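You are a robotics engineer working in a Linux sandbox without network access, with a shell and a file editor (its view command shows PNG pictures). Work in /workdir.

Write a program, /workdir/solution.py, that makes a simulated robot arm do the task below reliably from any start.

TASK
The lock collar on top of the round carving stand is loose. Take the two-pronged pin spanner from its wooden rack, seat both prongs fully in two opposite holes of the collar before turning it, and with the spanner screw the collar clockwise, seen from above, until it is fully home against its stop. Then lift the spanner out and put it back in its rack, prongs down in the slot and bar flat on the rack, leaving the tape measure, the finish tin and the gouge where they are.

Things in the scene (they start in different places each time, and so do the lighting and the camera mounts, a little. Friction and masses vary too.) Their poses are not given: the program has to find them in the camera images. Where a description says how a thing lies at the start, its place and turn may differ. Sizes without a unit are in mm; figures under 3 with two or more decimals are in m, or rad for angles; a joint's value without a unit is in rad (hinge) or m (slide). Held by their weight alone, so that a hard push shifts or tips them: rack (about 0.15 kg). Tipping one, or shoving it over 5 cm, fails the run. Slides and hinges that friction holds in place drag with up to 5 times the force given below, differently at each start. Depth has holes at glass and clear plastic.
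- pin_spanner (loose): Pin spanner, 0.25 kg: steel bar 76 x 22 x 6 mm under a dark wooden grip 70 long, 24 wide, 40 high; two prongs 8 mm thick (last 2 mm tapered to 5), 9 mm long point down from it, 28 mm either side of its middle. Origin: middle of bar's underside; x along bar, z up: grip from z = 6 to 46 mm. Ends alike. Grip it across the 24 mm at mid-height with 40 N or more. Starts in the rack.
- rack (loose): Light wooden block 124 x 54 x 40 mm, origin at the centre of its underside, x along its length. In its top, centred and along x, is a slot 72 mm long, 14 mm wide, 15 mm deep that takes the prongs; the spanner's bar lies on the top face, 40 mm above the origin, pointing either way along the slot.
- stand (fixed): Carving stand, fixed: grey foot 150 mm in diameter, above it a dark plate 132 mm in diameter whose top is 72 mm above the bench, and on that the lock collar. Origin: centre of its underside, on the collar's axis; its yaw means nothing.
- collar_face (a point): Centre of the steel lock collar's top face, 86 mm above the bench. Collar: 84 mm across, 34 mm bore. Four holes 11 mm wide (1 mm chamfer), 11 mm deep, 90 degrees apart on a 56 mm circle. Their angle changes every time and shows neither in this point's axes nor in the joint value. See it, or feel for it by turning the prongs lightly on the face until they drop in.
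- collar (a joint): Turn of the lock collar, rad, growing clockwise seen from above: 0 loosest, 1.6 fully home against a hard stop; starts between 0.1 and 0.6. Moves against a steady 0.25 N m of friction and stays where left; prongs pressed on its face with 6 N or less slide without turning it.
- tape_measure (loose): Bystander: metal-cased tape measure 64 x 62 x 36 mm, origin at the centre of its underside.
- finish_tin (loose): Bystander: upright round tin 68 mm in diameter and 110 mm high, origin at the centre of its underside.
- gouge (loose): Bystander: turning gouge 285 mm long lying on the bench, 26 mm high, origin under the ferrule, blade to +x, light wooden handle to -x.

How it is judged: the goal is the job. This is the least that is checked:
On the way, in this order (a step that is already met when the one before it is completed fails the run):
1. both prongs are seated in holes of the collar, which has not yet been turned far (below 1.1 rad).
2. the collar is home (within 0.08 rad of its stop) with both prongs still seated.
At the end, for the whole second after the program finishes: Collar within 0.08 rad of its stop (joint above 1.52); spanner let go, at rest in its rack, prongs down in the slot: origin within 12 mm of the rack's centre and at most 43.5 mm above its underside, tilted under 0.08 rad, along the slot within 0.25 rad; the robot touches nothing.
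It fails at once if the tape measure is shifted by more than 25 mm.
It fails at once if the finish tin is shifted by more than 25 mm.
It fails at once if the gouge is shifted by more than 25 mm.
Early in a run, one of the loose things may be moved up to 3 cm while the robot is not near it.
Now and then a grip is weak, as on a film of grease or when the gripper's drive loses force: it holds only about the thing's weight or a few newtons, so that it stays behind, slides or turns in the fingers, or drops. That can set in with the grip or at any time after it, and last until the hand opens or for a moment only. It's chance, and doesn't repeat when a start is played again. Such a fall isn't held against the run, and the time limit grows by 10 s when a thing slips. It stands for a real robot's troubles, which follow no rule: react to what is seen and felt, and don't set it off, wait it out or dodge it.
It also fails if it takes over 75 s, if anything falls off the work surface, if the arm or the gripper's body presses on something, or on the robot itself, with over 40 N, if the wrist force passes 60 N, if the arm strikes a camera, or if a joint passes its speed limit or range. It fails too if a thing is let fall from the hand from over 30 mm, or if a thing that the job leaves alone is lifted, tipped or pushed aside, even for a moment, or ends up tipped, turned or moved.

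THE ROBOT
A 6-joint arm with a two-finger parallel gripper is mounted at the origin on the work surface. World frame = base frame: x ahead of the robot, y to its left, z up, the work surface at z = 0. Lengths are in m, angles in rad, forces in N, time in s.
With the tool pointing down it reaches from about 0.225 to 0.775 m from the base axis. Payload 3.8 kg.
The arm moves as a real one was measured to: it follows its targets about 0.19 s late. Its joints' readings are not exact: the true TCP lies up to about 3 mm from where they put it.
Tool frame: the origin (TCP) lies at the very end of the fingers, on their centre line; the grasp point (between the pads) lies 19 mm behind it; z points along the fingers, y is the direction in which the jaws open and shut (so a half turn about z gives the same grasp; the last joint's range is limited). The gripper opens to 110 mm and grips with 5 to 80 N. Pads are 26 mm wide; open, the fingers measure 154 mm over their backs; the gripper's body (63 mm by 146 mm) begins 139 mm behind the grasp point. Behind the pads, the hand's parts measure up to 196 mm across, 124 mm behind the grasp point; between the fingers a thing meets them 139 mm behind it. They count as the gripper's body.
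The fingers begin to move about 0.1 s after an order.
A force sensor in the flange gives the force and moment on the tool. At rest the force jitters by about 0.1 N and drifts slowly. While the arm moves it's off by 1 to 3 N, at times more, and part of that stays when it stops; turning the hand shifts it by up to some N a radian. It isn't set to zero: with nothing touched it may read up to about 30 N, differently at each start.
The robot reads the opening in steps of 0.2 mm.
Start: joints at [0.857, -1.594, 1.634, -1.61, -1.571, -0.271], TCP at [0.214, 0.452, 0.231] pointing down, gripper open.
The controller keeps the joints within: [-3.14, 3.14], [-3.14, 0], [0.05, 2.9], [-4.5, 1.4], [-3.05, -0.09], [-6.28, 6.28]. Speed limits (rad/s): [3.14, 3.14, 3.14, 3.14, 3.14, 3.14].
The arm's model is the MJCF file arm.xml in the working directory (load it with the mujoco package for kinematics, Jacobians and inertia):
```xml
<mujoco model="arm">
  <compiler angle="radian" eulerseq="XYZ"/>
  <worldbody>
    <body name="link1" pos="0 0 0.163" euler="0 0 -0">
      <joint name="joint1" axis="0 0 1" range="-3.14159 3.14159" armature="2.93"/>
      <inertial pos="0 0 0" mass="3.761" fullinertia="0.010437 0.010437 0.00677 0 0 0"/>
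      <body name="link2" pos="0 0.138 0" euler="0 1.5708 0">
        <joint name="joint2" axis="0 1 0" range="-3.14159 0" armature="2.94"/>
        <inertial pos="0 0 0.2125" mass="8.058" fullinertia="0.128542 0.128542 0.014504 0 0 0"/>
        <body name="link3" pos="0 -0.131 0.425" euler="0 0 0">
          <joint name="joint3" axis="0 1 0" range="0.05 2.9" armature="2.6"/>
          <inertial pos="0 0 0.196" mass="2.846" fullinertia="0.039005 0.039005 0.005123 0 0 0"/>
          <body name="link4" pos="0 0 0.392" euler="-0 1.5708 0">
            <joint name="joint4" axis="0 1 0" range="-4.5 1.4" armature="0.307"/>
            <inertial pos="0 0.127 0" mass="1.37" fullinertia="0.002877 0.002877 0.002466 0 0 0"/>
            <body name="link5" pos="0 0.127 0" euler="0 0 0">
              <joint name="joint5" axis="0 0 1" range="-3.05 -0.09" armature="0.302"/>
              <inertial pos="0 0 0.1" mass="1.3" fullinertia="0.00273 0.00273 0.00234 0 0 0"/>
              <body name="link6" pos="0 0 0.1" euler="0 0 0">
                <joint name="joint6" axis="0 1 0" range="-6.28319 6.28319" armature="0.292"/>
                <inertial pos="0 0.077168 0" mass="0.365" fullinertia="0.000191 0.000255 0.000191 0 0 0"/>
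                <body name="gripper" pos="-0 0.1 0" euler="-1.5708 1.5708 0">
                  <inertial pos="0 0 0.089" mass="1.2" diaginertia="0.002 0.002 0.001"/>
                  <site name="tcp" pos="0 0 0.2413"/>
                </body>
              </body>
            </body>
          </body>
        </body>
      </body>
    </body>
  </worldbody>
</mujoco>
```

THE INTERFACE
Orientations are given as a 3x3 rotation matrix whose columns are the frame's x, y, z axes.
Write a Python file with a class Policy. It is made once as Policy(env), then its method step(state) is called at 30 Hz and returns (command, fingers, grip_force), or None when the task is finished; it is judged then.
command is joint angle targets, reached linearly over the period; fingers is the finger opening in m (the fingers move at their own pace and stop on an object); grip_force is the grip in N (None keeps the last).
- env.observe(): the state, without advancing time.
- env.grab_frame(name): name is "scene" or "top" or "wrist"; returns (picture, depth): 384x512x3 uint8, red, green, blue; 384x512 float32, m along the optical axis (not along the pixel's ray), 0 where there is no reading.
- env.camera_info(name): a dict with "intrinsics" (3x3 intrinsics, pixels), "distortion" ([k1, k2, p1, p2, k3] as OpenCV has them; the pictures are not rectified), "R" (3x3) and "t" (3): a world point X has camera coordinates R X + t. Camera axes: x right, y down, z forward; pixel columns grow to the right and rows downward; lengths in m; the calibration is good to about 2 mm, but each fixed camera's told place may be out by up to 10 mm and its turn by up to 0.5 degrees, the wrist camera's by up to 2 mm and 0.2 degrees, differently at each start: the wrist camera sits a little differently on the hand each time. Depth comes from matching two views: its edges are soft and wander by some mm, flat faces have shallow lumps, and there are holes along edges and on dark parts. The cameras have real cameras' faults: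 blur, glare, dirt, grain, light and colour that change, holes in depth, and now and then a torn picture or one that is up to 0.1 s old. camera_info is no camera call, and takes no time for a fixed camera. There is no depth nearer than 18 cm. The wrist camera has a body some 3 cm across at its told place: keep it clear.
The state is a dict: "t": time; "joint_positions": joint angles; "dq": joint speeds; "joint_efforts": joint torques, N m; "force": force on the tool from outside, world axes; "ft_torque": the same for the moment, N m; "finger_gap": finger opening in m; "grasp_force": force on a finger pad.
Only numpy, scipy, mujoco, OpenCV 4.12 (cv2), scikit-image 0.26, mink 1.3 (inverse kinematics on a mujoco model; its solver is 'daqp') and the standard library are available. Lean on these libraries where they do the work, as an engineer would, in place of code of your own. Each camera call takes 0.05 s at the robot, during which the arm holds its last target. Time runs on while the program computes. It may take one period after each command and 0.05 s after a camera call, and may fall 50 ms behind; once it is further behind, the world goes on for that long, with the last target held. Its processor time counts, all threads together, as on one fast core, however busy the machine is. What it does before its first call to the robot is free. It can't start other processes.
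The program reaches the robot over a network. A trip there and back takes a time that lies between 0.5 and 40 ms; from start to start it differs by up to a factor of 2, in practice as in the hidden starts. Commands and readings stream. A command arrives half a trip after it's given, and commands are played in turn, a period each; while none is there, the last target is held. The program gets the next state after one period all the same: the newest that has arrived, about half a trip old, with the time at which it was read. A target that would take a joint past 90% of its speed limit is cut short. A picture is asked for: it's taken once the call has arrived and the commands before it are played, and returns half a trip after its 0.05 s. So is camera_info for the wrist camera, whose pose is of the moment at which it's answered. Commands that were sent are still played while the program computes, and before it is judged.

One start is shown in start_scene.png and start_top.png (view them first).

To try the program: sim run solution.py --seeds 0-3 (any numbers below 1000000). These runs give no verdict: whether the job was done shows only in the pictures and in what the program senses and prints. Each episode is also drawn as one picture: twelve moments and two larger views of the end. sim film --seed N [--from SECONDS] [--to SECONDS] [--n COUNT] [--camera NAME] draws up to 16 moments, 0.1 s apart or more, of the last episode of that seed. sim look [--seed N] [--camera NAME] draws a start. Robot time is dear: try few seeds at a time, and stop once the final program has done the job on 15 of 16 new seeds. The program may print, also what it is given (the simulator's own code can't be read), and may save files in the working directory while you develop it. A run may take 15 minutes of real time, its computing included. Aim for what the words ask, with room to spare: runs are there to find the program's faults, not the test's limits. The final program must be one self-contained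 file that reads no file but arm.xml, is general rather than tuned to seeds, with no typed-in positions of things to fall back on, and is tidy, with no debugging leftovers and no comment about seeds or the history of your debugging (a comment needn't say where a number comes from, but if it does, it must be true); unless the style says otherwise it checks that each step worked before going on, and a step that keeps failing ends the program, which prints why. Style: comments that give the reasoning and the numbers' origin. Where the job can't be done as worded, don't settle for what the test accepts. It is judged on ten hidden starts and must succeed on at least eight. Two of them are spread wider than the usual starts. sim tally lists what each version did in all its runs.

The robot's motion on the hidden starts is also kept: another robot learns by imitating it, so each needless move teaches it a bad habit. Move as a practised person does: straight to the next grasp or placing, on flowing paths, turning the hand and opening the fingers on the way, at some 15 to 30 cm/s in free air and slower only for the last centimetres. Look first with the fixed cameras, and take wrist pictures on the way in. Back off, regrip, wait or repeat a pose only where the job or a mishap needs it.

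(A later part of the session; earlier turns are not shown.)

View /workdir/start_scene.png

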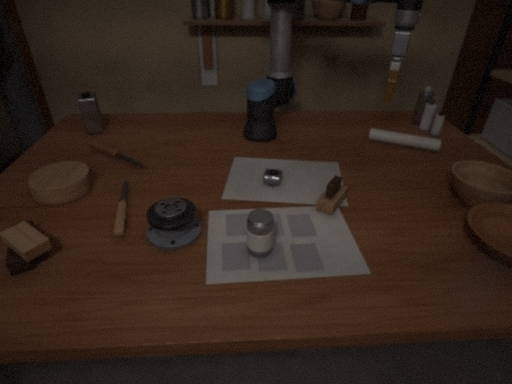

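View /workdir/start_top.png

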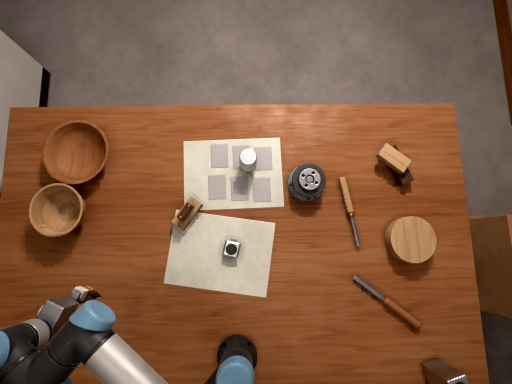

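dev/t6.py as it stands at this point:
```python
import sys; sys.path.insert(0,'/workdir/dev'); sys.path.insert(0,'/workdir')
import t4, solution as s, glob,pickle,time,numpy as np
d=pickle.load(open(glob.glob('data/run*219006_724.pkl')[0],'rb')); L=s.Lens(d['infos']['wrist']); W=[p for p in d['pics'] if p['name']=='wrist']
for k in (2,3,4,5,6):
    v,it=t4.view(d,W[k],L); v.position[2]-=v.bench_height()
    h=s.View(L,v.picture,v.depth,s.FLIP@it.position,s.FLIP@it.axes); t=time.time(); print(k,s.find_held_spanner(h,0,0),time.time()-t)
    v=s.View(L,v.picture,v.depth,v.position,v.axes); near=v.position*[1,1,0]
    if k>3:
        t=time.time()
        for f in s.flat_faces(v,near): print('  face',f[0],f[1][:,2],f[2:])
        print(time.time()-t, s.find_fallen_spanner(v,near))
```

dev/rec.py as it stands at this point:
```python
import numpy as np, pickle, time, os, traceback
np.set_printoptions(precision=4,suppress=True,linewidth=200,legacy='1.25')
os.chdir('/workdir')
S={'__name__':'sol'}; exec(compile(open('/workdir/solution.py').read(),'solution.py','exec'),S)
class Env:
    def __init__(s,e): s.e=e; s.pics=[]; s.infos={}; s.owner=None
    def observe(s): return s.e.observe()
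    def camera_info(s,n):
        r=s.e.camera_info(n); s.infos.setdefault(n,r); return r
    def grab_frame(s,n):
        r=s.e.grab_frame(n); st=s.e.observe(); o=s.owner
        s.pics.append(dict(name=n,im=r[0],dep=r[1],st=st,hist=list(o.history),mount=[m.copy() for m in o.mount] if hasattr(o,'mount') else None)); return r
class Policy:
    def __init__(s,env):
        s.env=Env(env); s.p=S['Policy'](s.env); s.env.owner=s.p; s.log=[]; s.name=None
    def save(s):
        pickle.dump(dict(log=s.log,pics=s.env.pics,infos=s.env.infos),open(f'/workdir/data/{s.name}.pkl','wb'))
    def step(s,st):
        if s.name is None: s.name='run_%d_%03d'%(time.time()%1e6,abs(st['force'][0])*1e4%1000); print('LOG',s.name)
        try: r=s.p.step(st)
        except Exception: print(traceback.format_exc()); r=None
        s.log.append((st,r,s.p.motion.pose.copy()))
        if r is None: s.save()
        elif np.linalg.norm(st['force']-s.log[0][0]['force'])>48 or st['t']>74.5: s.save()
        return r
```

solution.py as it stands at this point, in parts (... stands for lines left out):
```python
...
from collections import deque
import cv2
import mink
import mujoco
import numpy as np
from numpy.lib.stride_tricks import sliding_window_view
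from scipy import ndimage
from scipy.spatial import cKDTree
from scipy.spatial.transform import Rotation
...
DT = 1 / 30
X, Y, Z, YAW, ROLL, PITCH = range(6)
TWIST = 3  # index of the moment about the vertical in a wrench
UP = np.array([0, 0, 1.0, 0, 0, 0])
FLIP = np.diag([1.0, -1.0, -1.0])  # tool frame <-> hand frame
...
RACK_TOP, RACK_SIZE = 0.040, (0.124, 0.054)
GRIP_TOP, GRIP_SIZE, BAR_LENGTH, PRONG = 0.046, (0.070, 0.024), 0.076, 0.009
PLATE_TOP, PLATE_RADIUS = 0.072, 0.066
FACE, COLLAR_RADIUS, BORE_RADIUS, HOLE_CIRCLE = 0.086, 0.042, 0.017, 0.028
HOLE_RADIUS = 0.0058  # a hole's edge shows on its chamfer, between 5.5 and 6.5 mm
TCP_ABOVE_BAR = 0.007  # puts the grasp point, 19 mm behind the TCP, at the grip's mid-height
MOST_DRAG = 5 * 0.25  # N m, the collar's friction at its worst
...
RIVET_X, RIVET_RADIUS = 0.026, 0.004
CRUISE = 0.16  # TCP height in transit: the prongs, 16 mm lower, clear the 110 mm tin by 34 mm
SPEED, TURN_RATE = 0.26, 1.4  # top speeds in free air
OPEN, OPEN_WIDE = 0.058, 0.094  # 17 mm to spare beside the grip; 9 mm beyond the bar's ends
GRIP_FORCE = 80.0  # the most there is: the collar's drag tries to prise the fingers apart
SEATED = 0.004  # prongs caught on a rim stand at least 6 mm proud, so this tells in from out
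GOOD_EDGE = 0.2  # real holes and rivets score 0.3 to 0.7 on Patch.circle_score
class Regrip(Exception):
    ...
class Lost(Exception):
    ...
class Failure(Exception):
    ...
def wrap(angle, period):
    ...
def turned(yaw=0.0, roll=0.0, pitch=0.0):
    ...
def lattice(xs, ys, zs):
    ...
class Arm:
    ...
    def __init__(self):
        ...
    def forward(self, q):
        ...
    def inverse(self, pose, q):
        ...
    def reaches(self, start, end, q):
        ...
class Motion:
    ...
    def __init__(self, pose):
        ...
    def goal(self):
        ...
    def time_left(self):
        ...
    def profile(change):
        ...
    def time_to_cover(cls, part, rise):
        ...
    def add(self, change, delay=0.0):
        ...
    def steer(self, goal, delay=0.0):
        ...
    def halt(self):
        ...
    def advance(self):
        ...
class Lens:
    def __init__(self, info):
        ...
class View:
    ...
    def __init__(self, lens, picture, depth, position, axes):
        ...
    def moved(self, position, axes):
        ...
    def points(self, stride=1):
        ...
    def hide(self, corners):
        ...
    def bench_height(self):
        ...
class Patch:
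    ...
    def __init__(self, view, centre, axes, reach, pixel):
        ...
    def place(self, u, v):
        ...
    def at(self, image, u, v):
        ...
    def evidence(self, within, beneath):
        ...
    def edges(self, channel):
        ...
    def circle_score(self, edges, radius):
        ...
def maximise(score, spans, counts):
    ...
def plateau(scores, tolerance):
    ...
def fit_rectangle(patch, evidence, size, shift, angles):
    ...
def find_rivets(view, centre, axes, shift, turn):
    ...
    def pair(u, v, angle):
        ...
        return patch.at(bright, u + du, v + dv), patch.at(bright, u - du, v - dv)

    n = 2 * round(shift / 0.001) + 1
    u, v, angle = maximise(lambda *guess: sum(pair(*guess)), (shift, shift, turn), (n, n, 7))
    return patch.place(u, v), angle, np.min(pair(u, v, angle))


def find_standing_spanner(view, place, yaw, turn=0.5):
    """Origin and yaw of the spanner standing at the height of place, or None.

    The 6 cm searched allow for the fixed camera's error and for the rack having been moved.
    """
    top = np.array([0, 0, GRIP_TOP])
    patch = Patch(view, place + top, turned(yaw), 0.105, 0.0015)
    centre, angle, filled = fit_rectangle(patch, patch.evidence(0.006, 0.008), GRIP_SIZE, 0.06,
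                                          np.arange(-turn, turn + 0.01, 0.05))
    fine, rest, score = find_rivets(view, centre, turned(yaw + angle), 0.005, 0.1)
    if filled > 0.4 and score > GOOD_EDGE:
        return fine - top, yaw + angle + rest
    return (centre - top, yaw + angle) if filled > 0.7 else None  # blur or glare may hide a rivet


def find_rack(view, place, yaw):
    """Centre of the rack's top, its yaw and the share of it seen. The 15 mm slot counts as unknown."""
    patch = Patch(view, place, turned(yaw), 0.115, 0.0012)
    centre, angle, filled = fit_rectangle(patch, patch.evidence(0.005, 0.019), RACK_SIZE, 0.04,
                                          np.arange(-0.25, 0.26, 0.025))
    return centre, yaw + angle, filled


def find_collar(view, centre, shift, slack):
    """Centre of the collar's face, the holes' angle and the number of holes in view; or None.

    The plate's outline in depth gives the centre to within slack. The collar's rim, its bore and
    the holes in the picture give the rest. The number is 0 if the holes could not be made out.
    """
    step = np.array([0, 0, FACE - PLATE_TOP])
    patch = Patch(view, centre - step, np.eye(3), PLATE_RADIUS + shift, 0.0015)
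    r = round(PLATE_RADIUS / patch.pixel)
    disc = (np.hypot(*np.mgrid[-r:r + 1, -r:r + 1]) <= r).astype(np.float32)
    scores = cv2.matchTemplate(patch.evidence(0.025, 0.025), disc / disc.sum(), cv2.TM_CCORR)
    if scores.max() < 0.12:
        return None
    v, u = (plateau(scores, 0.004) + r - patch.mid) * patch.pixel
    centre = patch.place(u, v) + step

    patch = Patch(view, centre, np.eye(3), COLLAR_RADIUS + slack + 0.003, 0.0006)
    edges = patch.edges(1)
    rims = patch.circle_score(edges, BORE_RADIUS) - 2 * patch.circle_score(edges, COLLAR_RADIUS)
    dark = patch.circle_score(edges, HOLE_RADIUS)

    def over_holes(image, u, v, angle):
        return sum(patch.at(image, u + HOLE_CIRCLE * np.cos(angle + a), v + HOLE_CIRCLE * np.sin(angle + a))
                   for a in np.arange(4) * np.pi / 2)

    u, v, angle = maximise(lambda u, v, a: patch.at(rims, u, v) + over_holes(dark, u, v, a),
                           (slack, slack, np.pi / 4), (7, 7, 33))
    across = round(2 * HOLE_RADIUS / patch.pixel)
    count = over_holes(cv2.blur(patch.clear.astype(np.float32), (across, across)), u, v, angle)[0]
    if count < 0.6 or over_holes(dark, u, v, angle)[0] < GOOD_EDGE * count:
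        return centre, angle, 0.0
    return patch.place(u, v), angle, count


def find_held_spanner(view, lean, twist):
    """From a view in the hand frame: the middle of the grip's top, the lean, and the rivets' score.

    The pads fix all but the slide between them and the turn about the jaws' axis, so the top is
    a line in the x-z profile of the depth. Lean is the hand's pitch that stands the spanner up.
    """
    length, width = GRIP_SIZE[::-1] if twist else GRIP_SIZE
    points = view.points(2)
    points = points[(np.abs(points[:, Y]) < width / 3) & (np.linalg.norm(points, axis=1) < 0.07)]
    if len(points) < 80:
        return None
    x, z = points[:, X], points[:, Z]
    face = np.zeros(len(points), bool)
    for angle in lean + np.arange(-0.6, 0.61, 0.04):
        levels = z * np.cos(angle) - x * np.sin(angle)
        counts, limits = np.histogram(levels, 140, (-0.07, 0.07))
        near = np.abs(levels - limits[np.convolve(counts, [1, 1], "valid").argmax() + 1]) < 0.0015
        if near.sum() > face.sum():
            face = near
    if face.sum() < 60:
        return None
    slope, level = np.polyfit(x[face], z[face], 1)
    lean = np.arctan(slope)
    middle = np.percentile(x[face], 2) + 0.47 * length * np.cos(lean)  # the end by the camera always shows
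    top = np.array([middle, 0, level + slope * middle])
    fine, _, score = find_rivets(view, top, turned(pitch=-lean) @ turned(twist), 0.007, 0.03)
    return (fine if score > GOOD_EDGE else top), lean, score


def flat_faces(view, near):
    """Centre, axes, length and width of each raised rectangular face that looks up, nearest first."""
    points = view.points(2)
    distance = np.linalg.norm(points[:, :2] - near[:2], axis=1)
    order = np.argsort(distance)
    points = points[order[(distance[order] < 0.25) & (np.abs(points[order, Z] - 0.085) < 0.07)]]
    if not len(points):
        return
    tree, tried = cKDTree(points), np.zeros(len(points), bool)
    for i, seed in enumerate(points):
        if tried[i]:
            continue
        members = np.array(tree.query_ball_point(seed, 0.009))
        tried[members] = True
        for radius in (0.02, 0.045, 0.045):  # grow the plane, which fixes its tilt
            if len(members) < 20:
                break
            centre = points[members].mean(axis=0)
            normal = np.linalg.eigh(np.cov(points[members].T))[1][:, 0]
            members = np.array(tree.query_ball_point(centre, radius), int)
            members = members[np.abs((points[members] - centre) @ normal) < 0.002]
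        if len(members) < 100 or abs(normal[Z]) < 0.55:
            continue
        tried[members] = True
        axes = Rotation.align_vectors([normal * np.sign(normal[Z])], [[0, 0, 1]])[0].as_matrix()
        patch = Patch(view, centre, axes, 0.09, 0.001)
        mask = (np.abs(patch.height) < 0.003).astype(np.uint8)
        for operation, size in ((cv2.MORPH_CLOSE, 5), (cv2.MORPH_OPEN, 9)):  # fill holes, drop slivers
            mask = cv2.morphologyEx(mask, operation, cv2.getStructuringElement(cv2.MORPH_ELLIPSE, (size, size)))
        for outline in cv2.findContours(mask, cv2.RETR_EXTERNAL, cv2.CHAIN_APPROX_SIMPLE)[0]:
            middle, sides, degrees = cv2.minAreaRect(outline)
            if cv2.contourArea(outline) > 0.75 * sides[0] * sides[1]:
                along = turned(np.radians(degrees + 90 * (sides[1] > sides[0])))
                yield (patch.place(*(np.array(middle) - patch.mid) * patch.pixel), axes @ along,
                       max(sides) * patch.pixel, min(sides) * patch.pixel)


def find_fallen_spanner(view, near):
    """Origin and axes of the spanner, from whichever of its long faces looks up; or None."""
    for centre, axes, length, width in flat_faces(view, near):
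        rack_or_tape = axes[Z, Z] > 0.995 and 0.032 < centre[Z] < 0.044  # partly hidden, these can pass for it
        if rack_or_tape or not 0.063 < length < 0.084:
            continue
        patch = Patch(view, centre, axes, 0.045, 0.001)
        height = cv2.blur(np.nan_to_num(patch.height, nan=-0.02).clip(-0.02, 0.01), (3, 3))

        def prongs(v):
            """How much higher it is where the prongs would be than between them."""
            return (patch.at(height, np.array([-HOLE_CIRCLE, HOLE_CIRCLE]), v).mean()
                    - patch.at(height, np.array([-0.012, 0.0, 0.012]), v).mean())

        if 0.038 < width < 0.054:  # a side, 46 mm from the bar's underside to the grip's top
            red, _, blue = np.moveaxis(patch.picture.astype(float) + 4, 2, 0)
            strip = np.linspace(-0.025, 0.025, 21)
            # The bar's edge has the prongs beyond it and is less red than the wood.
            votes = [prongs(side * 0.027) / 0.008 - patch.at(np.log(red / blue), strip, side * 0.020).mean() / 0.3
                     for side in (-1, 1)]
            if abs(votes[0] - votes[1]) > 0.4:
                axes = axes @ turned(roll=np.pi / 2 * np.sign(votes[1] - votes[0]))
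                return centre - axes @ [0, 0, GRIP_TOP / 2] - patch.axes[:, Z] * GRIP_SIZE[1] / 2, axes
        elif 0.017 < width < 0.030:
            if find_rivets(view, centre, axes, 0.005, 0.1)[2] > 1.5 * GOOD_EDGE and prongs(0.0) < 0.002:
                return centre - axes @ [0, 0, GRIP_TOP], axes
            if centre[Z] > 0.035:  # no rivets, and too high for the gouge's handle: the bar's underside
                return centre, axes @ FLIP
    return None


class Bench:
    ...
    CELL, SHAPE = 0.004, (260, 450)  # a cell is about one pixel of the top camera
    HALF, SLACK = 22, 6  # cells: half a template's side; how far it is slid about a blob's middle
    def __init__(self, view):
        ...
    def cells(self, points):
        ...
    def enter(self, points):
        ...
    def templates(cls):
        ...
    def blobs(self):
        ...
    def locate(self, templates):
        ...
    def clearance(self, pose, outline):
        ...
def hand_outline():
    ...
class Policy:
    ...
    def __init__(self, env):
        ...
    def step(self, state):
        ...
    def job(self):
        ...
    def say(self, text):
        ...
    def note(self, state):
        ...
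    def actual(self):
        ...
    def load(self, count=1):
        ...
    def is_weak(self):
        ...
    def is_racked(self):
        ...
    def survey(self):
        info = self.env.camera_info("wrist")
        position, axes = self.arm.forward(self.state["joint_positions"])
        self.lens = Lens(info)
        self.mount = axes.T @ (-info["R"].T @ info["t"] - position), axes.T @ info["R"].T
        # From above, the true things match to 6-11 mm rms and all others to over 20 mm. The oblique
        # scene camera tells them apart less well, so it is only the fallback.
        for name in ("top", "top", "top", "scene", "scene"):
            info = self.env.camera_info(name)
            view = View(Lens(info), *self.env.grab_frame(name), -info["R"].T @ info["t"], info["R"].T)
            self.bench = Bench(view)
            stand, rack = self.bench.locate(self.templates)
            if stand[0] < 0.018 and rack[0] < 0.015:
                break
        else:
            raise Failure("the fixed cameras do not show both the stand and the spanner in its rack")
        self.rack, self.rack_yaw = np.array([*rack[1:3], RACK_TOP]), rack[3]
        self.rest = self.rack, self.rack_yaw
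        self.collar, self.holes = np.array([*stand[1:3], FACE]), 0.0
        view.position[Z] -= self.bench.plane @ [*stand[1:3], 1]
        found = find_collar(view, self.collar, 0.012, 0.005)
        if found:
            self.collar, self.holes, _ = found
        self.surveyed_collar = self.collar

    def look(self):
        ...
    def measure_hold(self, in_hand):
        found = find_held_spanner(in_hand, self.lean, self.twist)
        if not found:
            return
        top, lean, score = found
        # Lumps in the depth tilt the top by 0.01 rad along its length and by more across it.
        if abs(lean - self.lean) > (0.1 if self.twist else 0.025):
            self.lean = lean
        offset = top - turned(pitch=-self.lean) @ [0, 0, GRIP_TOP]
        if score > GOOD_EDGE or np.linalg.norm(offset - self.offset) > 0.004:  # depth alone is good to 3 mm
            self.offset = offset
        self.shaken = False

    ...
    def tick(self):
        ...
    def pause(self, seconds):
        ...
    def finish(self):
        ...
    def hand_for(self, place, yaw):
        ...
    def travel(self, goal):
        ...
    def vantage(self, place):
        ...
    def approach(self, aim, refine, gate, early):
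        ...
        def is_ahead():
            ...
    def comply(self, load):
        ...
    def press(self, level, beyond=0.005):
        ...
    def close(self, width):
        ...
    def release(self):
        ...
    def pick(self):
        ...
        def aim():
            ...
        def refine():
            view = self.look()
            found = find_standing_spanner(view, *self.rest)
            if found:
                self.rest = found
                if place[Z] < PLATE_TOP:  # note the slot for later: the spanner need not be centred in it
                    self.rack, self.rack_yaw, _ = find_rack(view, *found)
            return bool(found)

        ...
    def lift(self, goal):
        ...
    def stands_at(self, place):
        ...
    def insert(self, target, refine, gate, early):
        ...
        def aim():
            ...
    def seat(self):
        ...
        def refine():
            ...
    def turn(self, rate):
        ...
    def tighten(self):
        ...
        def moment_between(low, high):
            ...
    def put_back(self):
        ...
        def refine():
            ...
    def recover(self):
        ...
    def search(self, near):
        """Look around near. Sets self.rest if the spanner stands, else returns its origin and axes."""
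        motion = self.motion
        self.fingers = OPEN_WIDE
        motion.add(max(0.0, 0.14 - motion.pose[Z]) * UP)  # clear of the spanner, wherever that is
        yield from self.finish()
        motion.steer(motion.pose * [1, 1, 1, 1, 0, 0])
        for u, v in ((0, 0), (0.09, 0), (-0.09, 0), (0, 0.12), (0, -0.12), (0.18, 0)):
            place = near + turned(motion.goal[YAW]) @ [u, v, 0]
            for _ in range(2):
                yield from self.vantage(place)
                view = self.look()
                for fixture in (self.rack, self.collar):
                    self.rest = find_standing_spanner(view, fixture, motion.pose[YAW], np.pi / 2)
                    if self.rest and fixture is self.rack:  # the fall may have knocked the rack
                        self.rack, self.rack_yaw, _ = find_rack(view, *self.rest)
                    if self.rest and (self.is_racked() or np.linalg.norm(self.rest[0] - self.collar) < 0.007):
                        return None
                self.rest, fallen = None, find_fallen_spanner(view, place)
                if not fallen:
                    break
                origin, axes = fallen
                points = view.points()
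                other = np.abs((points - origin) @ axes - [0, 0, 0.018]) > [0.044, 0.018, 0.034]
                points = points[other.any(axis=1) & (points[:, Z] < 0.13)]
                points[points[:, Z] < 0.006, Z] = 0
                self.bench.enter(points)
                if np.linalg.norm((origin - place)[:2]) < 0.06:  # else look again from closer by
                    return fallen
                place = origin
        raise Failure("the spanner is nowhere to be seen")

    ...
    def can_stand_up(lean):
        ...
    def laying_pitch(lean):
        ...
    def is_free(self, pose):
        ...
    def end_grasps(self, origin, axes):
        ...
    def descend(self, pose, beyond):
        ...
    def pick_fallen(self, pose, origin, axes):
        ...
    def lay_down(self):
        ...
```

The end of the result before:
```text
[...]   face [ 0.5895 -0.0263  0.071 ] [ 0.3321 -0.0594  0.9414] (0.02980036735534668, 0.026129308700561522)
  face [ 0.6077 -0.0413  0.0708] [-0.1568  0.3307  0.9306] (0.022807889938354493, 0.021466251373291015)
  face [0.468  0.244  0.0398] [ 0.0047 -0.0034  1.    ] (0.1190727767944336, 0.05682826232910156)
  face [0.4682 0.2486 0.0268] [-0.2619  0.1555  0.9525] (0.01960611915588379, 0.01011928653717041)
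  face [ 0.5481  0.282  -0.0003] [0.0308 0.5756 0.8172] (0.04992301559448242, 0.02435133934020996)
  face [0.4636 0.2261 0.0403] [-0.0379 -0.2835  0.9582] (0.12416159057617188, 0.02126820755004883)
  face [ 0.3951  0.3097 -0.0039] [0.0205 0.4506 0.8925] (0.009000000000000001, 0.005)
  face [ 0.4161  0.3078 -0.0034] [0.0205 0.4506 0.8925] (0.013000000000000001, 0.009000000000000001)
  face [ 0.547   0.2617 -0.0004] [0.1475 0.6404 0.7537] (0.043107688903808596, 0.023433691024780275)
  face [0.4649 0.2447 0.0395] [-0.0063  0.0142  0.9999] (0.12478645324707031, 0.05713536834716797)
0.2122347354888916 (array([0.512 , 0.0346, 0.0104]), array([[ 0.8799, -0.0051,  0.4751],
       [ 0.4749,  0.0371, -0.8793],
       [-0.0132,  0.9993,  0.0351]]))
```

```bash
cd /workdir; python - <<'E'
s=open('solution.py').read()
a=s.index("        members = np.array(tree.query_ball_point(seed, 0.009))"); b=s.index("        tried[members] = True\n        axes = Rotation.align")
s=s[:a]+"""        tried[tree.query_ball_point(seed, 0.005)] = True
        members = np.array(tree.query_ball_point(seed, 0.009))
        for radius in (0.015, 0.025, 0.04, 0.05, 0.05, 0.05):  # grow a plane from each flat spot
            normal = None
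            if len(members) < 20:
                break
            centre = points[members].mean(axis=0)
            variances, directions = np.linalg.eigh(np.cov(points[members].T))
            if variances[0] > 0.001 ** 2 or abs(directions[Z, 0]) < 0.55:
                break
            normal = directions[:, 0]
            members = np.array(tree.query_ball_point(centre, radius), int)
            members = members[np.abs((points[members] - centre) @ normal) < 0.0015]
        if normal is None or len(members) < 100:
            continue
"""+s[b:]
s=s.replace("""            if cv2.contourArea(outline) > 0.75 * sides[0] * sides[1]:
""","""            inside = cv2.drawContours(np.zeros_like(mask), [outline], 0, 1, cv2.FILLED) > 0
            flat = np.nanmedian(np.abs(patch.height[inside])) < 0.001  # an oblique slice gives 1.5 mm
            if flat and cv2.contourArea(outline) > 0.75 * sides[0] * sides[1]:
""")
s=s.replace("""            if find_rivets(view, centre, axes, 0.005, 0.1)[2] > 1.5 * GOOD_EDGE and prongs(0.0) < 0.002:
                return centre - axes @ [0, 0, GRIP_TOP], axes
            if centre[Z] > 0.035:  # no rivets, and too high for the gouge's handle: the bar's underside
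                return centre, axes @ FLIP
""","""            if prongs(0.0) > 0.002:
                return centre, axes @ FLIP
            if find_rivets(view, centre, axes, 0.005, 0.1)[2] > GOOD_EDGE:
                return centre - axes @ [0, 0, GRIP_TOP], axes
""").replace("elif 0.017 < width < 0.030:","elif 0.017 < width < 0.030:  # the bar's underside or the grip's top")
open('solution.py','w').write(s)
E
OMP_NUM_THREADS=1 python dev/t6.py
cat > dev/rec.py <<'E'
import numpy as np, pickle, time, os, traceback
np.set_printoptions(precision=4,suppress=True,linewidth=200,legacy='1.25')
os.chdir('/workdir')
S={'__name__':'sol'}; exec(compile(open('/workdir/solution.py').read(),'solution.py','exec'),S)
CUR=[None]
def trace(n):
    f=S[n]
    def g(*a,**k):
        r=f(*a,**k); print('   %5.1f'%CUR[0].state['t'],n[5:],str(r).replace('\n','').replace('array','').replace('       ',' ')); return r
    S[n]=g
for n in ('find_standing_spanner','find_rack','find_collar','find_held_spanner','find_fallen_spanner'): trace(n)
P=S['Policy']
_press=P.press
def press(s,level,beyond=.005):
    yield from _press(s,level,beyond); print('   %5.1f'%s.state['t'],'press gap %.4f'%(s.actual()[2]-level),s.load().round(1))
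P.press=press
_desc=P.descend
def descend(s,pose,b):
    print('   descend',pose,'clear',s.bench.clearance(pose,s.outline)); yield from _desc(s,pose,b)
P.descend=descend
class Env:
    def __init__(s,e): s.e=e; s.pics=[]; s.infos={}; s.owner=None
    def observe(s): return s.e.observe()
    def camera_info(s,n):
        r=s.e.camera_info(n); s.infos.setdefault(n,r); return r
    def grab_frame(s,n):
        r=s.e.grab_frame(n); st=s.e.observe(); o=s.owner
        s.pics.append(dict(name=n,im=r[0],dep=r[1],st=st,hist=list(o.history),mount=[S['FLIP']@m for m in o.mount])); return r
class Policy:
    def __init__(s,env):
        s.env=Env(env); s.p=CUR[0]=S['Policy'](s.env); s.env.owner=s.p; s.log=[]; s.name=None
    def save(s):
        pickle.dump(dict(log=s.log,pics=s.env.pics,infos=s.env.infos,map=s.p.bench.map),open(f'/workdir/data/{s.name}.pkl','wb'))
    def step(s,st):
        if s.name is None: s.name='run_%d_%03d'%(time.time()%1e6,abs(st['force'][0])*1e4%1000); print('LOG',s.name)
        try: r=s.p.step(st)
        except Exception: print(traceback.format_exc()); r=None
        s.log.append((st,r,s.p.motion.pose.copy()))
        if r is None: s.save()
        elif np.linalg.norm(st['force']-s.log[0][0]['force'])>48 or st['t']>74.5: s.save()
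        return r
E
sim run dev/rec.py --seeds 5,8,12 2>&1 | tee logs/b.txt
```

```text
2 (array([-0.0009,  0.001 ,  0.0361]), 0.002960078207506262, 0.6357949) 0.029000043869018555
3 (array([-0.001 , -0.0006,  0.0389]), 0.0037560595650870145, 0.6120573) 0.029239654541015625
4 None 0.007475614547729492
  face [0.5204 0.0573 0.0573] [ 0.008  -0.0544  0.9985] (0.06813613128662109, 0.022704721450805664)
  face [0.5204 0.0574 0.0573] [ 0.0079 -0.0589  0.9982] (0.06807886505126953, 0.02281220626831055)
  face [0.5204 0.0573 0.0572] [ 0.007  -0.0561  0.9984] (0.06813613128662109, 0.022704721450805664)
  face [0.5204 0.0573 0.0572] [ 0.007  -0.0546  0.9985] (0.06813613128662109, 0.022704721450805664)
  face [0.5204 0.0573 0.0572] [ 0.007  -0.0561  0.9984] (0.06813613128662109, 0.022704721450805664)
  face [0.5204 0.0573 0.0573] [ 0.0081 -0.0623  0.998 ] (0.06778425598144532, 0.02281220626831055)
  face [0.5204 0.0573 0.0572] [ 0.007  -0.0561  0.9984] (0.06813613128662109, 0.022704721450805664)
  face [0.5204 0.0573 0.0572] [ 0.007  -0.0561  0.9984] (0.06813613128662109, 0.022704721450805664)
  face [0.4657 0.2427 0.0398] [ 0.0027 -0.0111  0.9999] (0.12434590911865234, 0.055657493591308595)
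  face [0.4661 0.2425 0.0398] [ 0.0028 -0.0108  0.9999] (0.12344941711425782, 0.055832393646240236)
  face [0.4657 0.2427 0.0398] [ 0.003  -0.0108  0.9999] (0.12434590911865234, 0.055657493591308595)
  face [0.4657 0.2427 0.0398] [ 0.0029 -0.0109  0.9999] (0.12434590911865234, 0.055657493591308595)
  face [0.4659 0.2423 0.0398] [ 0.0022 -0.0107  0.9999] (0.12313495635986328, 0.05619355010986328)
  face [0.4651 0.2431 0.0399] [ 0.0039 -0.0096  0.9999] (0.12451287841796875, 0.05616466522216797)
  face [0.4654 0.2431 0.0398] [ 0.0041 -0.0085  1.    ] (0.1240823211669922, 0.056161418914794925)
  face [0.4657 0.2427 0.0398] [ 0.003  -0.0108  0.9999] (0.12434590911865234, 0.055657493591308595)
  face [0.4658 0.2424 0.0398] [ 0.0021 -0.0108  0.9999] (0.12343115997314454, 0.05619355010986328)
  face [0.4661 0.2424 0.0398] [ 0.0021 -0.0103  0.9999] (0.12378809356689453, 0.056226367950439456)
  face [0.4653 0.243  0.0399] [ 0.0042 -0.0097  0.9999] (0.1246909408569336, 0.05615111541748047)
  face [0.4662 0.2425 0.0398] [ 0.0003 -0.0097  1.    ] (0.12343115997314454, 0.05608776092529297)
  face [0.4653 0.243  0.0399] [ 0.0042 -0.0097  0.9999] (0.1246909408569336, 0.05615111541748047)
  face [0.4658 0.2426 0.0398] [ 0.     -0.0092  1.    ] (0.12379037475585938, 0.05606308364868164)
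  face [0.466  0.2425 0.0398] [ 0.0028 -0.0098  0.9999] (0.1233686752319336, 0.05607941055297851)
  face [0.4662 0.2426 0.0398] [ 0.0029 -0.0103  0.9999] (0.12342336273193359, 0.05590167617797852)
  face [0.4661 0.2426 0.0398] [ 0.0021 -0.0083  1.    ] (0.12335202789306642, 0.055878360748291014)
  face [ 0.5674 -0.0765  0.0851] [-0.007  -0.0224  0.9997] (0.083950439453125, 0.0813799285888672)
  face [0.4659 0.2425 0.0398] [ 0.0023 -0.0084  1.    ] (0.12343115997314454, 0.05577040100097656)
  face [0.4662 0.2426 0.0398] [ 0.0016 -0.0108  0.9999] (0.12410381317138672, 0.05569230270385742)
  face [0.4659 0.2427 0.0398] [ 0.0008 -0.0103  0.9999] (0.12311678314208985, 0.055716827392578126)
  face [0.4661 0.2427 0.0398] [ 0.0015 -0.0108  0.9999] (0.1239041748046875, 0.05543663024902344)
  face [0.4661 0.2427 0.0398] [ 0.0015 -0.0107  0.9999] (0.1239041748046875, 0.05543663024902344)
  face [0.4661 0.2427 0.0398] [ 0.0015 -0.0107  0.9999] (0.1239041748046875, 0.05543663024902344)
  face [0.4661 0.2424 0.0398] [ 0.0016 -0.0103  0.9999] (0.12334253692626954, 0.05627376937866211)
  face [0.4662 0.2426 0.0398] [ 0.0016 -0.0107  0.9999] (0.12389444732666016, 0.05569230270385742)
  face [0.4658 0.2428 0.0398] [ 0.0021 -0.0104  0.9999] (0.12344290161132812, 0.05578308486938477)
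0.9087111949920654 (array([0.5201, 0.0598, 0.0113]), array([[ 0.9881, -0.1535,  0.008 ],
       [ 0.1537,  0.9866, -0.0544],
       [ 0.0005,  0.0549,  0.9985]]))
5 None 0.0043125152587890625
  face [0.5235 0.0153 0.0228] [-0.0102  0.0255  0.9996] (0.06855504608154298, 0.04589150619506836)
  face [0.5234 0.0155 0.0228] [-0.0107  0.0252  0.9996] (0.06842367553710937, 0.0460629997253418)
  face [0.5233 0.0157 0.0228] [-0.0124  0.0294  0.9995] (0.06899880218505859, 0.0459068603515625)
  face [0.5232 0.0157 0.0228] [-0.0114  0.0278  0.9995] (0.06887089538574219, 0.0460629997253418)
  face [0.5236 0.0153 0.0228] [-0.0094  0.0212  0.9997] (0.06887089538574219, 0.0460629997253418)
  face [0.5233 0.0151 0.0228] [-0.0058  0.0081  1.    ] (0.06797646331787109, 0.0460629997253418)
  face [0.5233 0.016  0.0228] [-0.0135  0.0339  0.9993] (0.06842367553710937, 0.04651021575927734)
  face [0.5234 0.0156 0.0229] [-0.0124  0.0363  0.9993] (0.06842367553710937, 0.0460629997253418)
  face [0.5235 0.0154 0.0228] [-0.0096  0.0175  0.9998] (0.06869104766845703, 0.045408557891845704)
  face [0.5234 0.0151 0.0228] [-0.0075  0.0107  0.9999] (0.06797646331787109, 0.045615779876708985)
  face [0.5235 0.0155 0.0228] [-0.011   0.0252  0.9996] (0.06842367553710937, 0.0460629997253418)
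  face [0.5226 0.0156 0.0228] [-0.0124  0.0252  0.9996] (0.06976531982421875, 0.046957427978515626)
  face [0.5237 0.0154 0.0228] [-0.0099  0.0188  0.9998] (0.06869104766845703, 0.04563984680175781)
  face [0.523  0.0154 0.0228] [-0.016   0.0305  0.9994] (0.06887089538574219, 0.0460629997253418)
  face [0.5234 0.0154 0.0228] [-0.0099  0.0168  0.9998] (0.06911506652832032, 0.045408557891845704)
  face [0.5236 0.0154 0.0228] [-0.0097  0.0168  0.9998] (0.06869104766845703, 0.045408557891845704)
  face [0.523  0.0154 0.0228] [-0.0137  0.028   0.9995] (0.06887089538574219, 0.045615779876708985)
  face [0.465  0.2443 0.0399] [ 0.0053 -0.0043  1.    ] (0.12465489959716797, 0.05718001174926758)
  face [0.465  0.2443 0.0398] [ 0.0053 -0.0028  1.    ] (0.12445632934570312, 0.05643050765991211)
  face [0.4649 0.2445 0.0398] [ 0.0051 -0.0029  1.    ] (0.12440536499023437, 0.056395069122314456)
  face [0.4648 0.244  0.0398] [ 0.0039 -0.0036  1.    ] (0.12389187622070313, 0.05700296401977539)
  face [0.4646 0.2441 0.0398] [ 0.0053 -0.0028  1.    ] (0.12460618591308593, 0.05655537796020508)
  face [0.4652 0.2441 0.0397] [ 0.0016 -0.004   1.    ] (0.12369436645507813, 0.05689741897583008)
  face [0.4651 0.244  0.0397] [ 0.0024 -0.004   1.    ] (0.12381043243408203, 0.05700296401977539)
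  face [0.4648 0.2437 0.0397] [ 0.0036 -0.0053  1.    ] (0.12368332672119141, 0.05742440032958984)
  face [0.4648 0.244  0.0398] [ 0.0039 -0.0036  1.    ] (0.12381043243408203, 0.05700296401977539)
  face [0.4649 0.2443 0.0397] [ 0.0013 -0.0028  1.    ] (0.12456060791015625, 0.056773296356201174)
  face [0.4654 0.2439 0.0396] [ 0.0017 -0.0076  1.    ] (0.12369436645507813, 0.05712918472290039)
  face [0.4649 0.244  0.0398] [ 0.0046 -0.003   1.    ] (0.12438046264648438, 0.05700296401977539)
  face [0.4645 0.2442 0.0397] [ 0.0011 -0.0028  1.    ] (0.12410642242431641, 0.056773296356201174)
0.8157596588134766 (array([0.5132, 0.0355, 0.0102]), array([[ 0.8901, -0.0102,  0.4557],
       [ 0.4558,  0.0255, -0.8897],
       [-0.0025,  0.9996,  0.0274]]))
6 None 0.006676197052001953
  face [0.5232 0.0147 0.0229] [-0.0059  0.0218  0.9997] (0.06813491821289062, 0.04510721588134766)
  face [0.5231 0.0147 0.0229] [-0.0081  0.0215  0.9997] (0.06868721771240234, 0.04510361862182617)
  face [0.5233 0.0148 0.0229] [-0.0034  0.0134  0.9999] (0.06867552185058594, 0.045177165985107424)
  face [0.5226 0.0152 0.0229] [-0.0076  0.0205  0.9998] (0.06887089538574219, 0.044721359252929686)
  face [0.5232 0.0148 0.0229] [-0.0061  0.0182  0.9998] (0.06833557891845703, 0.045303955078125)
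  face [0.5232 0.0148 0.0229] [-0.0061  0.0182  0.9998] (0.06833557891845703, 0.045303955078125)
  face [0.523  0.0148 0.0229] [-0.0063  0.0193  0.9998] (0.06871521759033203, 0.045303955078125)
  face [0.523  0.0148 0.0229] [-0.0057  0.0186  0.9998] (0.06871521759033203, 0.045303955078125)
  face [0.5231 0.0147 0.023 ] [-0.0111  0.0232  0.9997] (0.06908311462402345, 0.04490402984619141)
  face [0.5231 0.0147 0.023 ] [-0.0113  0.0233  0.9997] (0.06908311462402345, 0.04490402984619141)
  face [ 0.5283 -0.1148  0.0718] [0.0058 0.0077 1.    ] (0.011, 0.009000000000000001)
  face [ 0.5278 -0.1144  0.0718] [0.006  0.0079 1.    ] (0.009000000000000001, 0.009000000000000001)
  face [0.5232 0.015  0.023 ] [-0.0121  0.029   0.9995] (0.06778791046142578, 0.04564949035644531)
  face [0.5229 0.0147 0.0229] [-0.0083  0.0207  0.9998] (0.06871521759033203, 0.045303955078125)
  face [0.523  0.0149 0.0229] [-0.0045  0.0166  0.9999] (0.06825120544433594, 0.044966495513916016)
  face [ 0.5274 -0.1149  0.0715] [0.0053 0.0043 1.    ] (0.009000000000000001, 0.009000000000000001)
  face [0.523  0.0148 0.0229] [-0.007   0.0198  0.9998] (0.06871521759033203, 0.045303955078125)
  face [0.523  0.0149 0.0229] [-0.0054  0.0169  0.9998] (0.06825120544433594, 0.044966495513916016)
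  face [ 0.5283 -0.1148  0.0719] [0.0078 0.0071 0.9999] (0.011, 0.009000000000000001)
  face [ 0.5305 -0.1139  0.072 ] [0.0043 0.0105 0.9999] (0.014, 0.008)
  face [0.5231 0.0148 0.0229] [-0.0065  0.0185  0.9998] (0.06825120544433594, 0.045303955078125)
  face [0.5232 0.0148 0.0229] [-0.0076  0.0198  0.9998] (0.06833557891845703, 0.045303955078125)
  face [0.523  0.0148 0.0229] [-0.0073  0.0192  0.9998] (0.06871521759033203, 0.045303955078125)
  face [0.523  0.0149 0.0229] [-0.0056  0.0172  0.9998] (0.06829133605957032, 0.04501243591308594)
  face [0.5232 0.0148 0.0229] [-0.0076  0.0198  0.9998] (0.06833557891845703, 0.045303955078125)
  face [0.5231 0.015  0.0229] [-0.0066  0.0179  0.9998] (0.06828020477294922, 0.04489316940307617)
  face [0.5232 0.0148 0.0229] [-0.0086  0.0193  0.9998] (0.06833557891845703, 0.045303955078125)
  face [ 0.527  -0.1157  0.0712] [ 0.0051 -0.      1.    ] (0.011, 0.011)
  face [ 0.5276 -0.1147  0.0708] [ 0.0006 -0.0002  1.    ] (0.009000000000000001, 0.009000000000000001)
  face [0.4649 0.2443 0.0399] [ 0.0067 -0.0061  1.    ] (0.12472174835205078, 0.05674363708496094)
  face [0.4648 0.2442 0.0399] [ 0.0073 -0.0055  1.    ] (0.12467957305908203, 0.05663446807861328)
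  face [0.4649 0.2442 0.0399] [ 0.007  -0.0052  1.    ] (0.12472174835205078, 0.05663784790039063)
  face [0.4648 0.244  0.0398] [ 0.0047 -0.0053  1.    ] (0.12467957305908203, 0.05663446807861328)
  face [0.4647 0.2446 0.0396] [0.0029 0.006  1.    ] (0.12548750305175782, 0.05666800308227539)
  face [0.4649 0.2443 0.0399] [ 0.0076 -0.0069  0.9999] (0.124615966796875, 0.05663784790039063)
  face [0.4648 0.2441 0.0399] [ 0.0073 -0.0086  0.9999] (0.12437965393066407, 0.056617622375488286)
  face [0.4651 0.2445 0.0398] [ 0.0047 -0.0091  0.9999] (0.12493421173095703, 0.05589547729492188)
  face [0.4648 0.2441 0.0399] [ 0.0073 -0.0086  0.9999] (0.12437965393066407, 0.056617622375488286)
  face [0.4649 0.2442 0.0399] [ 0.0073 -0.0064  1.    ] (0.124615966796875, 0.05674363708496094)
  face [0.4647 0.2444 0.0399] [ 0.0066 -0.0072  1.    ] (0.12507855224609377, 0.05625905990600586)
  face [0.4647 0.2442 0.0399] [ 0.0066 -0.0079  0.9999] (0.12488895416259765, 0.05663446807861328)
  face [0.4652 0.2447 0.0397] [ 0.001  -0.0018  1.    ] (0.12439254760742188, 0.05634516525268555)
  face [0.4655 0.2447 0.0398] [ 0.0007 -0.0049  1.    ] (0.12420223999023437, 0.05637590408325195)
  face [0.4651 0.2447 0.0397] [ 0.0016 -0.0097  1.    ] (0.12438510894775391, 0.05624229049682617)
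0.8687613010406494 (array([0.5124, 0.0347, 0.0104]), array([[ 0.8805, -0.0059,  0.474 ],
       [ 0.474 ,  0.0218, -0.8802],
       [-0.0051,  0.9997,  0.022 ]]))
seed 5: ran (17.9 s, 0.08 s of it while the program computed)
  peaks (forces smoothed over 0.04 s; joint_speed as a share of its limit): {'wrist_N': 8.58, 'joint_speed': 0.47}
  printed:
    LOG run_219575_488
         0.0 collar (([ 0.4332, -0.2225,  0.086 ]), 0.2781618495365962, 4.0)
         2.1 standing_spanner (([0.48  , 0.2038, 0.04  ]), -0.6285725435719479)
         2.1 rack (([0.4767, 0.2051, 0.04  ]), -0.6196424049518481, 0.45954692)
         2.6 standing_spanner (([0.4792, 0.2037, 0.04  ]), -0.628572543571948)
         2.6 rack (([0.4765, 0.2052, 0.04  ]), -0.6236439746570068, 0.49190938)
         3.6 held_spanner (([0.0001, 0.0013, 0.0347]), 0.005066839024193338, 0.3986137)
         3.9 press gap 0.0002 [ 0.3  0.1 -0.7  0. ]
      3.9 s: the grip went weak on lifting; taking a new hold
         4.5 standing_spanner (([0.4802, 0.2049, 0.04  ]), -0.6285725435719481)
         4.5 rack (([0.476 , 0.2049, 0.04  ]), -0.6208323386213629, 0.39137)
         5.3 held_spanner (([0.0001, 0.0013, 0.0389]), -0.0012337655646271143, 0.42581654)
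         7.3 held_spanner (([0.0001, 0.002 , 0.0389]), -0.001829983268527529, 0.5532039)
         7.3 collar (([ 0.4377, -0.223 ,  0.086 ]), 0.294524311274043, 4.0)
         8.1 held_spanner (([0.0001, 0.002 , 0.039 ]), 0.0008297398067753539, 0.5844153)
         8.1 collar (([ 0.4348, -0.2208,  0.086 ]), 0.294524311274043, 1.6535144)
         9.3 press gap -0.0001 [-0.6  0.   3.6 -0. ]
     11.4 s: the collar is home after 1.10 rad of the hand, with 1.3 N m
        14.2 held_spanner (([0.0001, 0.0013, 0.039 ]), 0.005196056355424858, 0.42630878)
        14.2 rack (([0.4764, 0.2048, 0.04  ]), -0.6290229912636183, 0.26623517)
        15.4 press gap -0.0001 [-1.5 -0.2  5.6  0. ]
        16.6 rack (([0.4764, 0.2046, 0.04  ]), -0.620832338621363, 0.42632148)
        16.6 standing_spanner (([0.4763, 0.2053, 0.04  ]), -0.6208323386213631)
     16.6 s: done: the collar is home and the spanner is in its rack
seed 8: ran (19.11 s, 0.12 s of it while the program computed)
  peaks (forces smoothed over 0.04 s; joint_speed as a share of its limit): {'wrist_N': 8.2, 'joint_speed': 0.3}
  printed:
    LOG run_219575_778
         0.0 collar (([0.5071, 0.2024, 0.086 ]), 0.5126904677733343, 4.0)
         3.1 standing_spanner (([ 0.5181, -0.2209,  0.04  ]), -3.3441327821296833)
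         3.1 rack (([ 0.5192, -0.2169,  0.04  ]), -3.320967236139109, 0.5273981)
         3.9 standing_spanner (([ 0.5165, -0.2213,  0.04  ]), -3.3330216710185723)
         3.9 rack (([ 0.5175, -0.2198,  0.04  ]), -3.3150384420411734, 0.4498382)
         4.9 held_spanner (([0.0002, 0.0006, 0.037 ]), 0.001872416973303449, 0.6039201)
         6.9 held_spanner (([0.0002, 0.0006, 0.0387]), -0.00096086689039631, 0.6362427)
         6.9 collar (([0.5019, 0.221 , 0.086 ]), 0.5454153912482279, 4.0)
         7.7 held_spanner (([0.0002, 0.0004, 0.0387]), 0.0036251963808250943, 0.6092284)
         7.7 collar (([0.5064, 0.2099, 0.086 ]), 0.5181446216858165, 2.067676)
         7.8 held_spanner (([0.0001, 0.0004, 0.0388]), 0.004625132645654046, 0.60866815)
         7.8 collar (([0.5065, 0.2102, 0.086 ]), 0.5290529295107811, 1.547585)
         9.4 press gap -0.0001 [-0.9 -0.2  6.8  0. ]
     12.7 s: the collar is home after 1.50 rad of the hand, with 2.3 N m
        15.4 held_spanner (([0.0002, 0.0007, 0.0387]), 0.003903922644455899, 0.6033167)
        15.4 rack (([ 0.5175, -0.2194,  0.04  ]), -3.30771974616688, 0.2571737)
        16.7 press gap -0.0000 [-1.2  0.3  5.7  0. ]
        17.8 rack (([ 0.5173, -0.2198,  0.04  ]), -3.311139087011393, 0.4437972)
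        17.8 standing_spanner (([ 0.518 , -0.2199,  0.04  ]), -3.311139087011393)
     17.8 s: done: the collar is home and the spanner is in its rack
seed 12: ran (17.37 s, 0.07 s of it while the program computed)
  peaks (forces smoothed over 0.04 s; joint_speed as a share of its limit): {'wrist_N': 12.85, 'joint_speed': 0.45}
  printed:
    LOG run_219576_479
         0.0 collar (([ 0.4531, -0.1274,  0.086 ]), -0.7853981633974483, 4.0)
         2.2 standing_spanner (([0.5701, 0.2821, 0.04  ]), -0.5602387067178402)
         2.2 rack (([0.5679, 0.2842, 0.04  ]), -0.5276249810355818, 0.45994386)
         2.7 standing_spanner (([0.5698, 0.2818, 0.04  ]), -0.5602387067178403)
         2.7 rack (([0.5677, 0.2836, 0.04  ]), -0.519830615039683, 0.45631614)
         3.7 held_spanner (([-0.    ,  0.0006,  0.0376]), -0.0009324600028442415, 0.6415755)
         5.8 held_spanner (([-0.0002,  0.0006,  0.0387]), -0.0010147962748281647, 0.6355079)
         5.8 collar (([ 0.4568, -0.1345,  0.086 ]), -0.7526732399225545, 4.0)
         6.5 held_spanner (([-0.0005,  0.0009,  0.0388]), -0.0001663863018226041, 0.54443043)
         6.5 collar (([ 0.4544, -0.1327,  0.086 ]), -0.7581273938350368, 1.7844568)
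         7.7 press gap -0.0000 [-1.5 -0.4  5.6  0. ]
     10.9 s: the collar is home after 1.46 rad of the hand, with 2.8 N m
        13.7 held_spanner (([-0.    ,  0.0006,  0.0387]), -0.0020505628522590837, 0.6272854)
        13.7 rack (([0.5678, 0.2828, 0.04  ]), -0.5297195341822053, 0.25738943)
        14.9 press gap 0.0000 [-2.2 -0.5  6.4 -0. ]
        16.1 rack (([0.5673, 0.2838, 0.04  ]), -0.519830615039683, 0.4528587)
        16.1 standing_spanner (([0.5675, 0.2837, 0.04  ]), -0.5198306150396831)
     16.1 s: done: the collar is home and the spanner is in its rack
seed 5 drawn, picture: /workdir/pics/film_29_5.png
seed 8 drawn, picture: /workdir/pics/film_29_8.png
seed 12 drawn, picture: /workdir/pics/film_29_12.png
3 run
```

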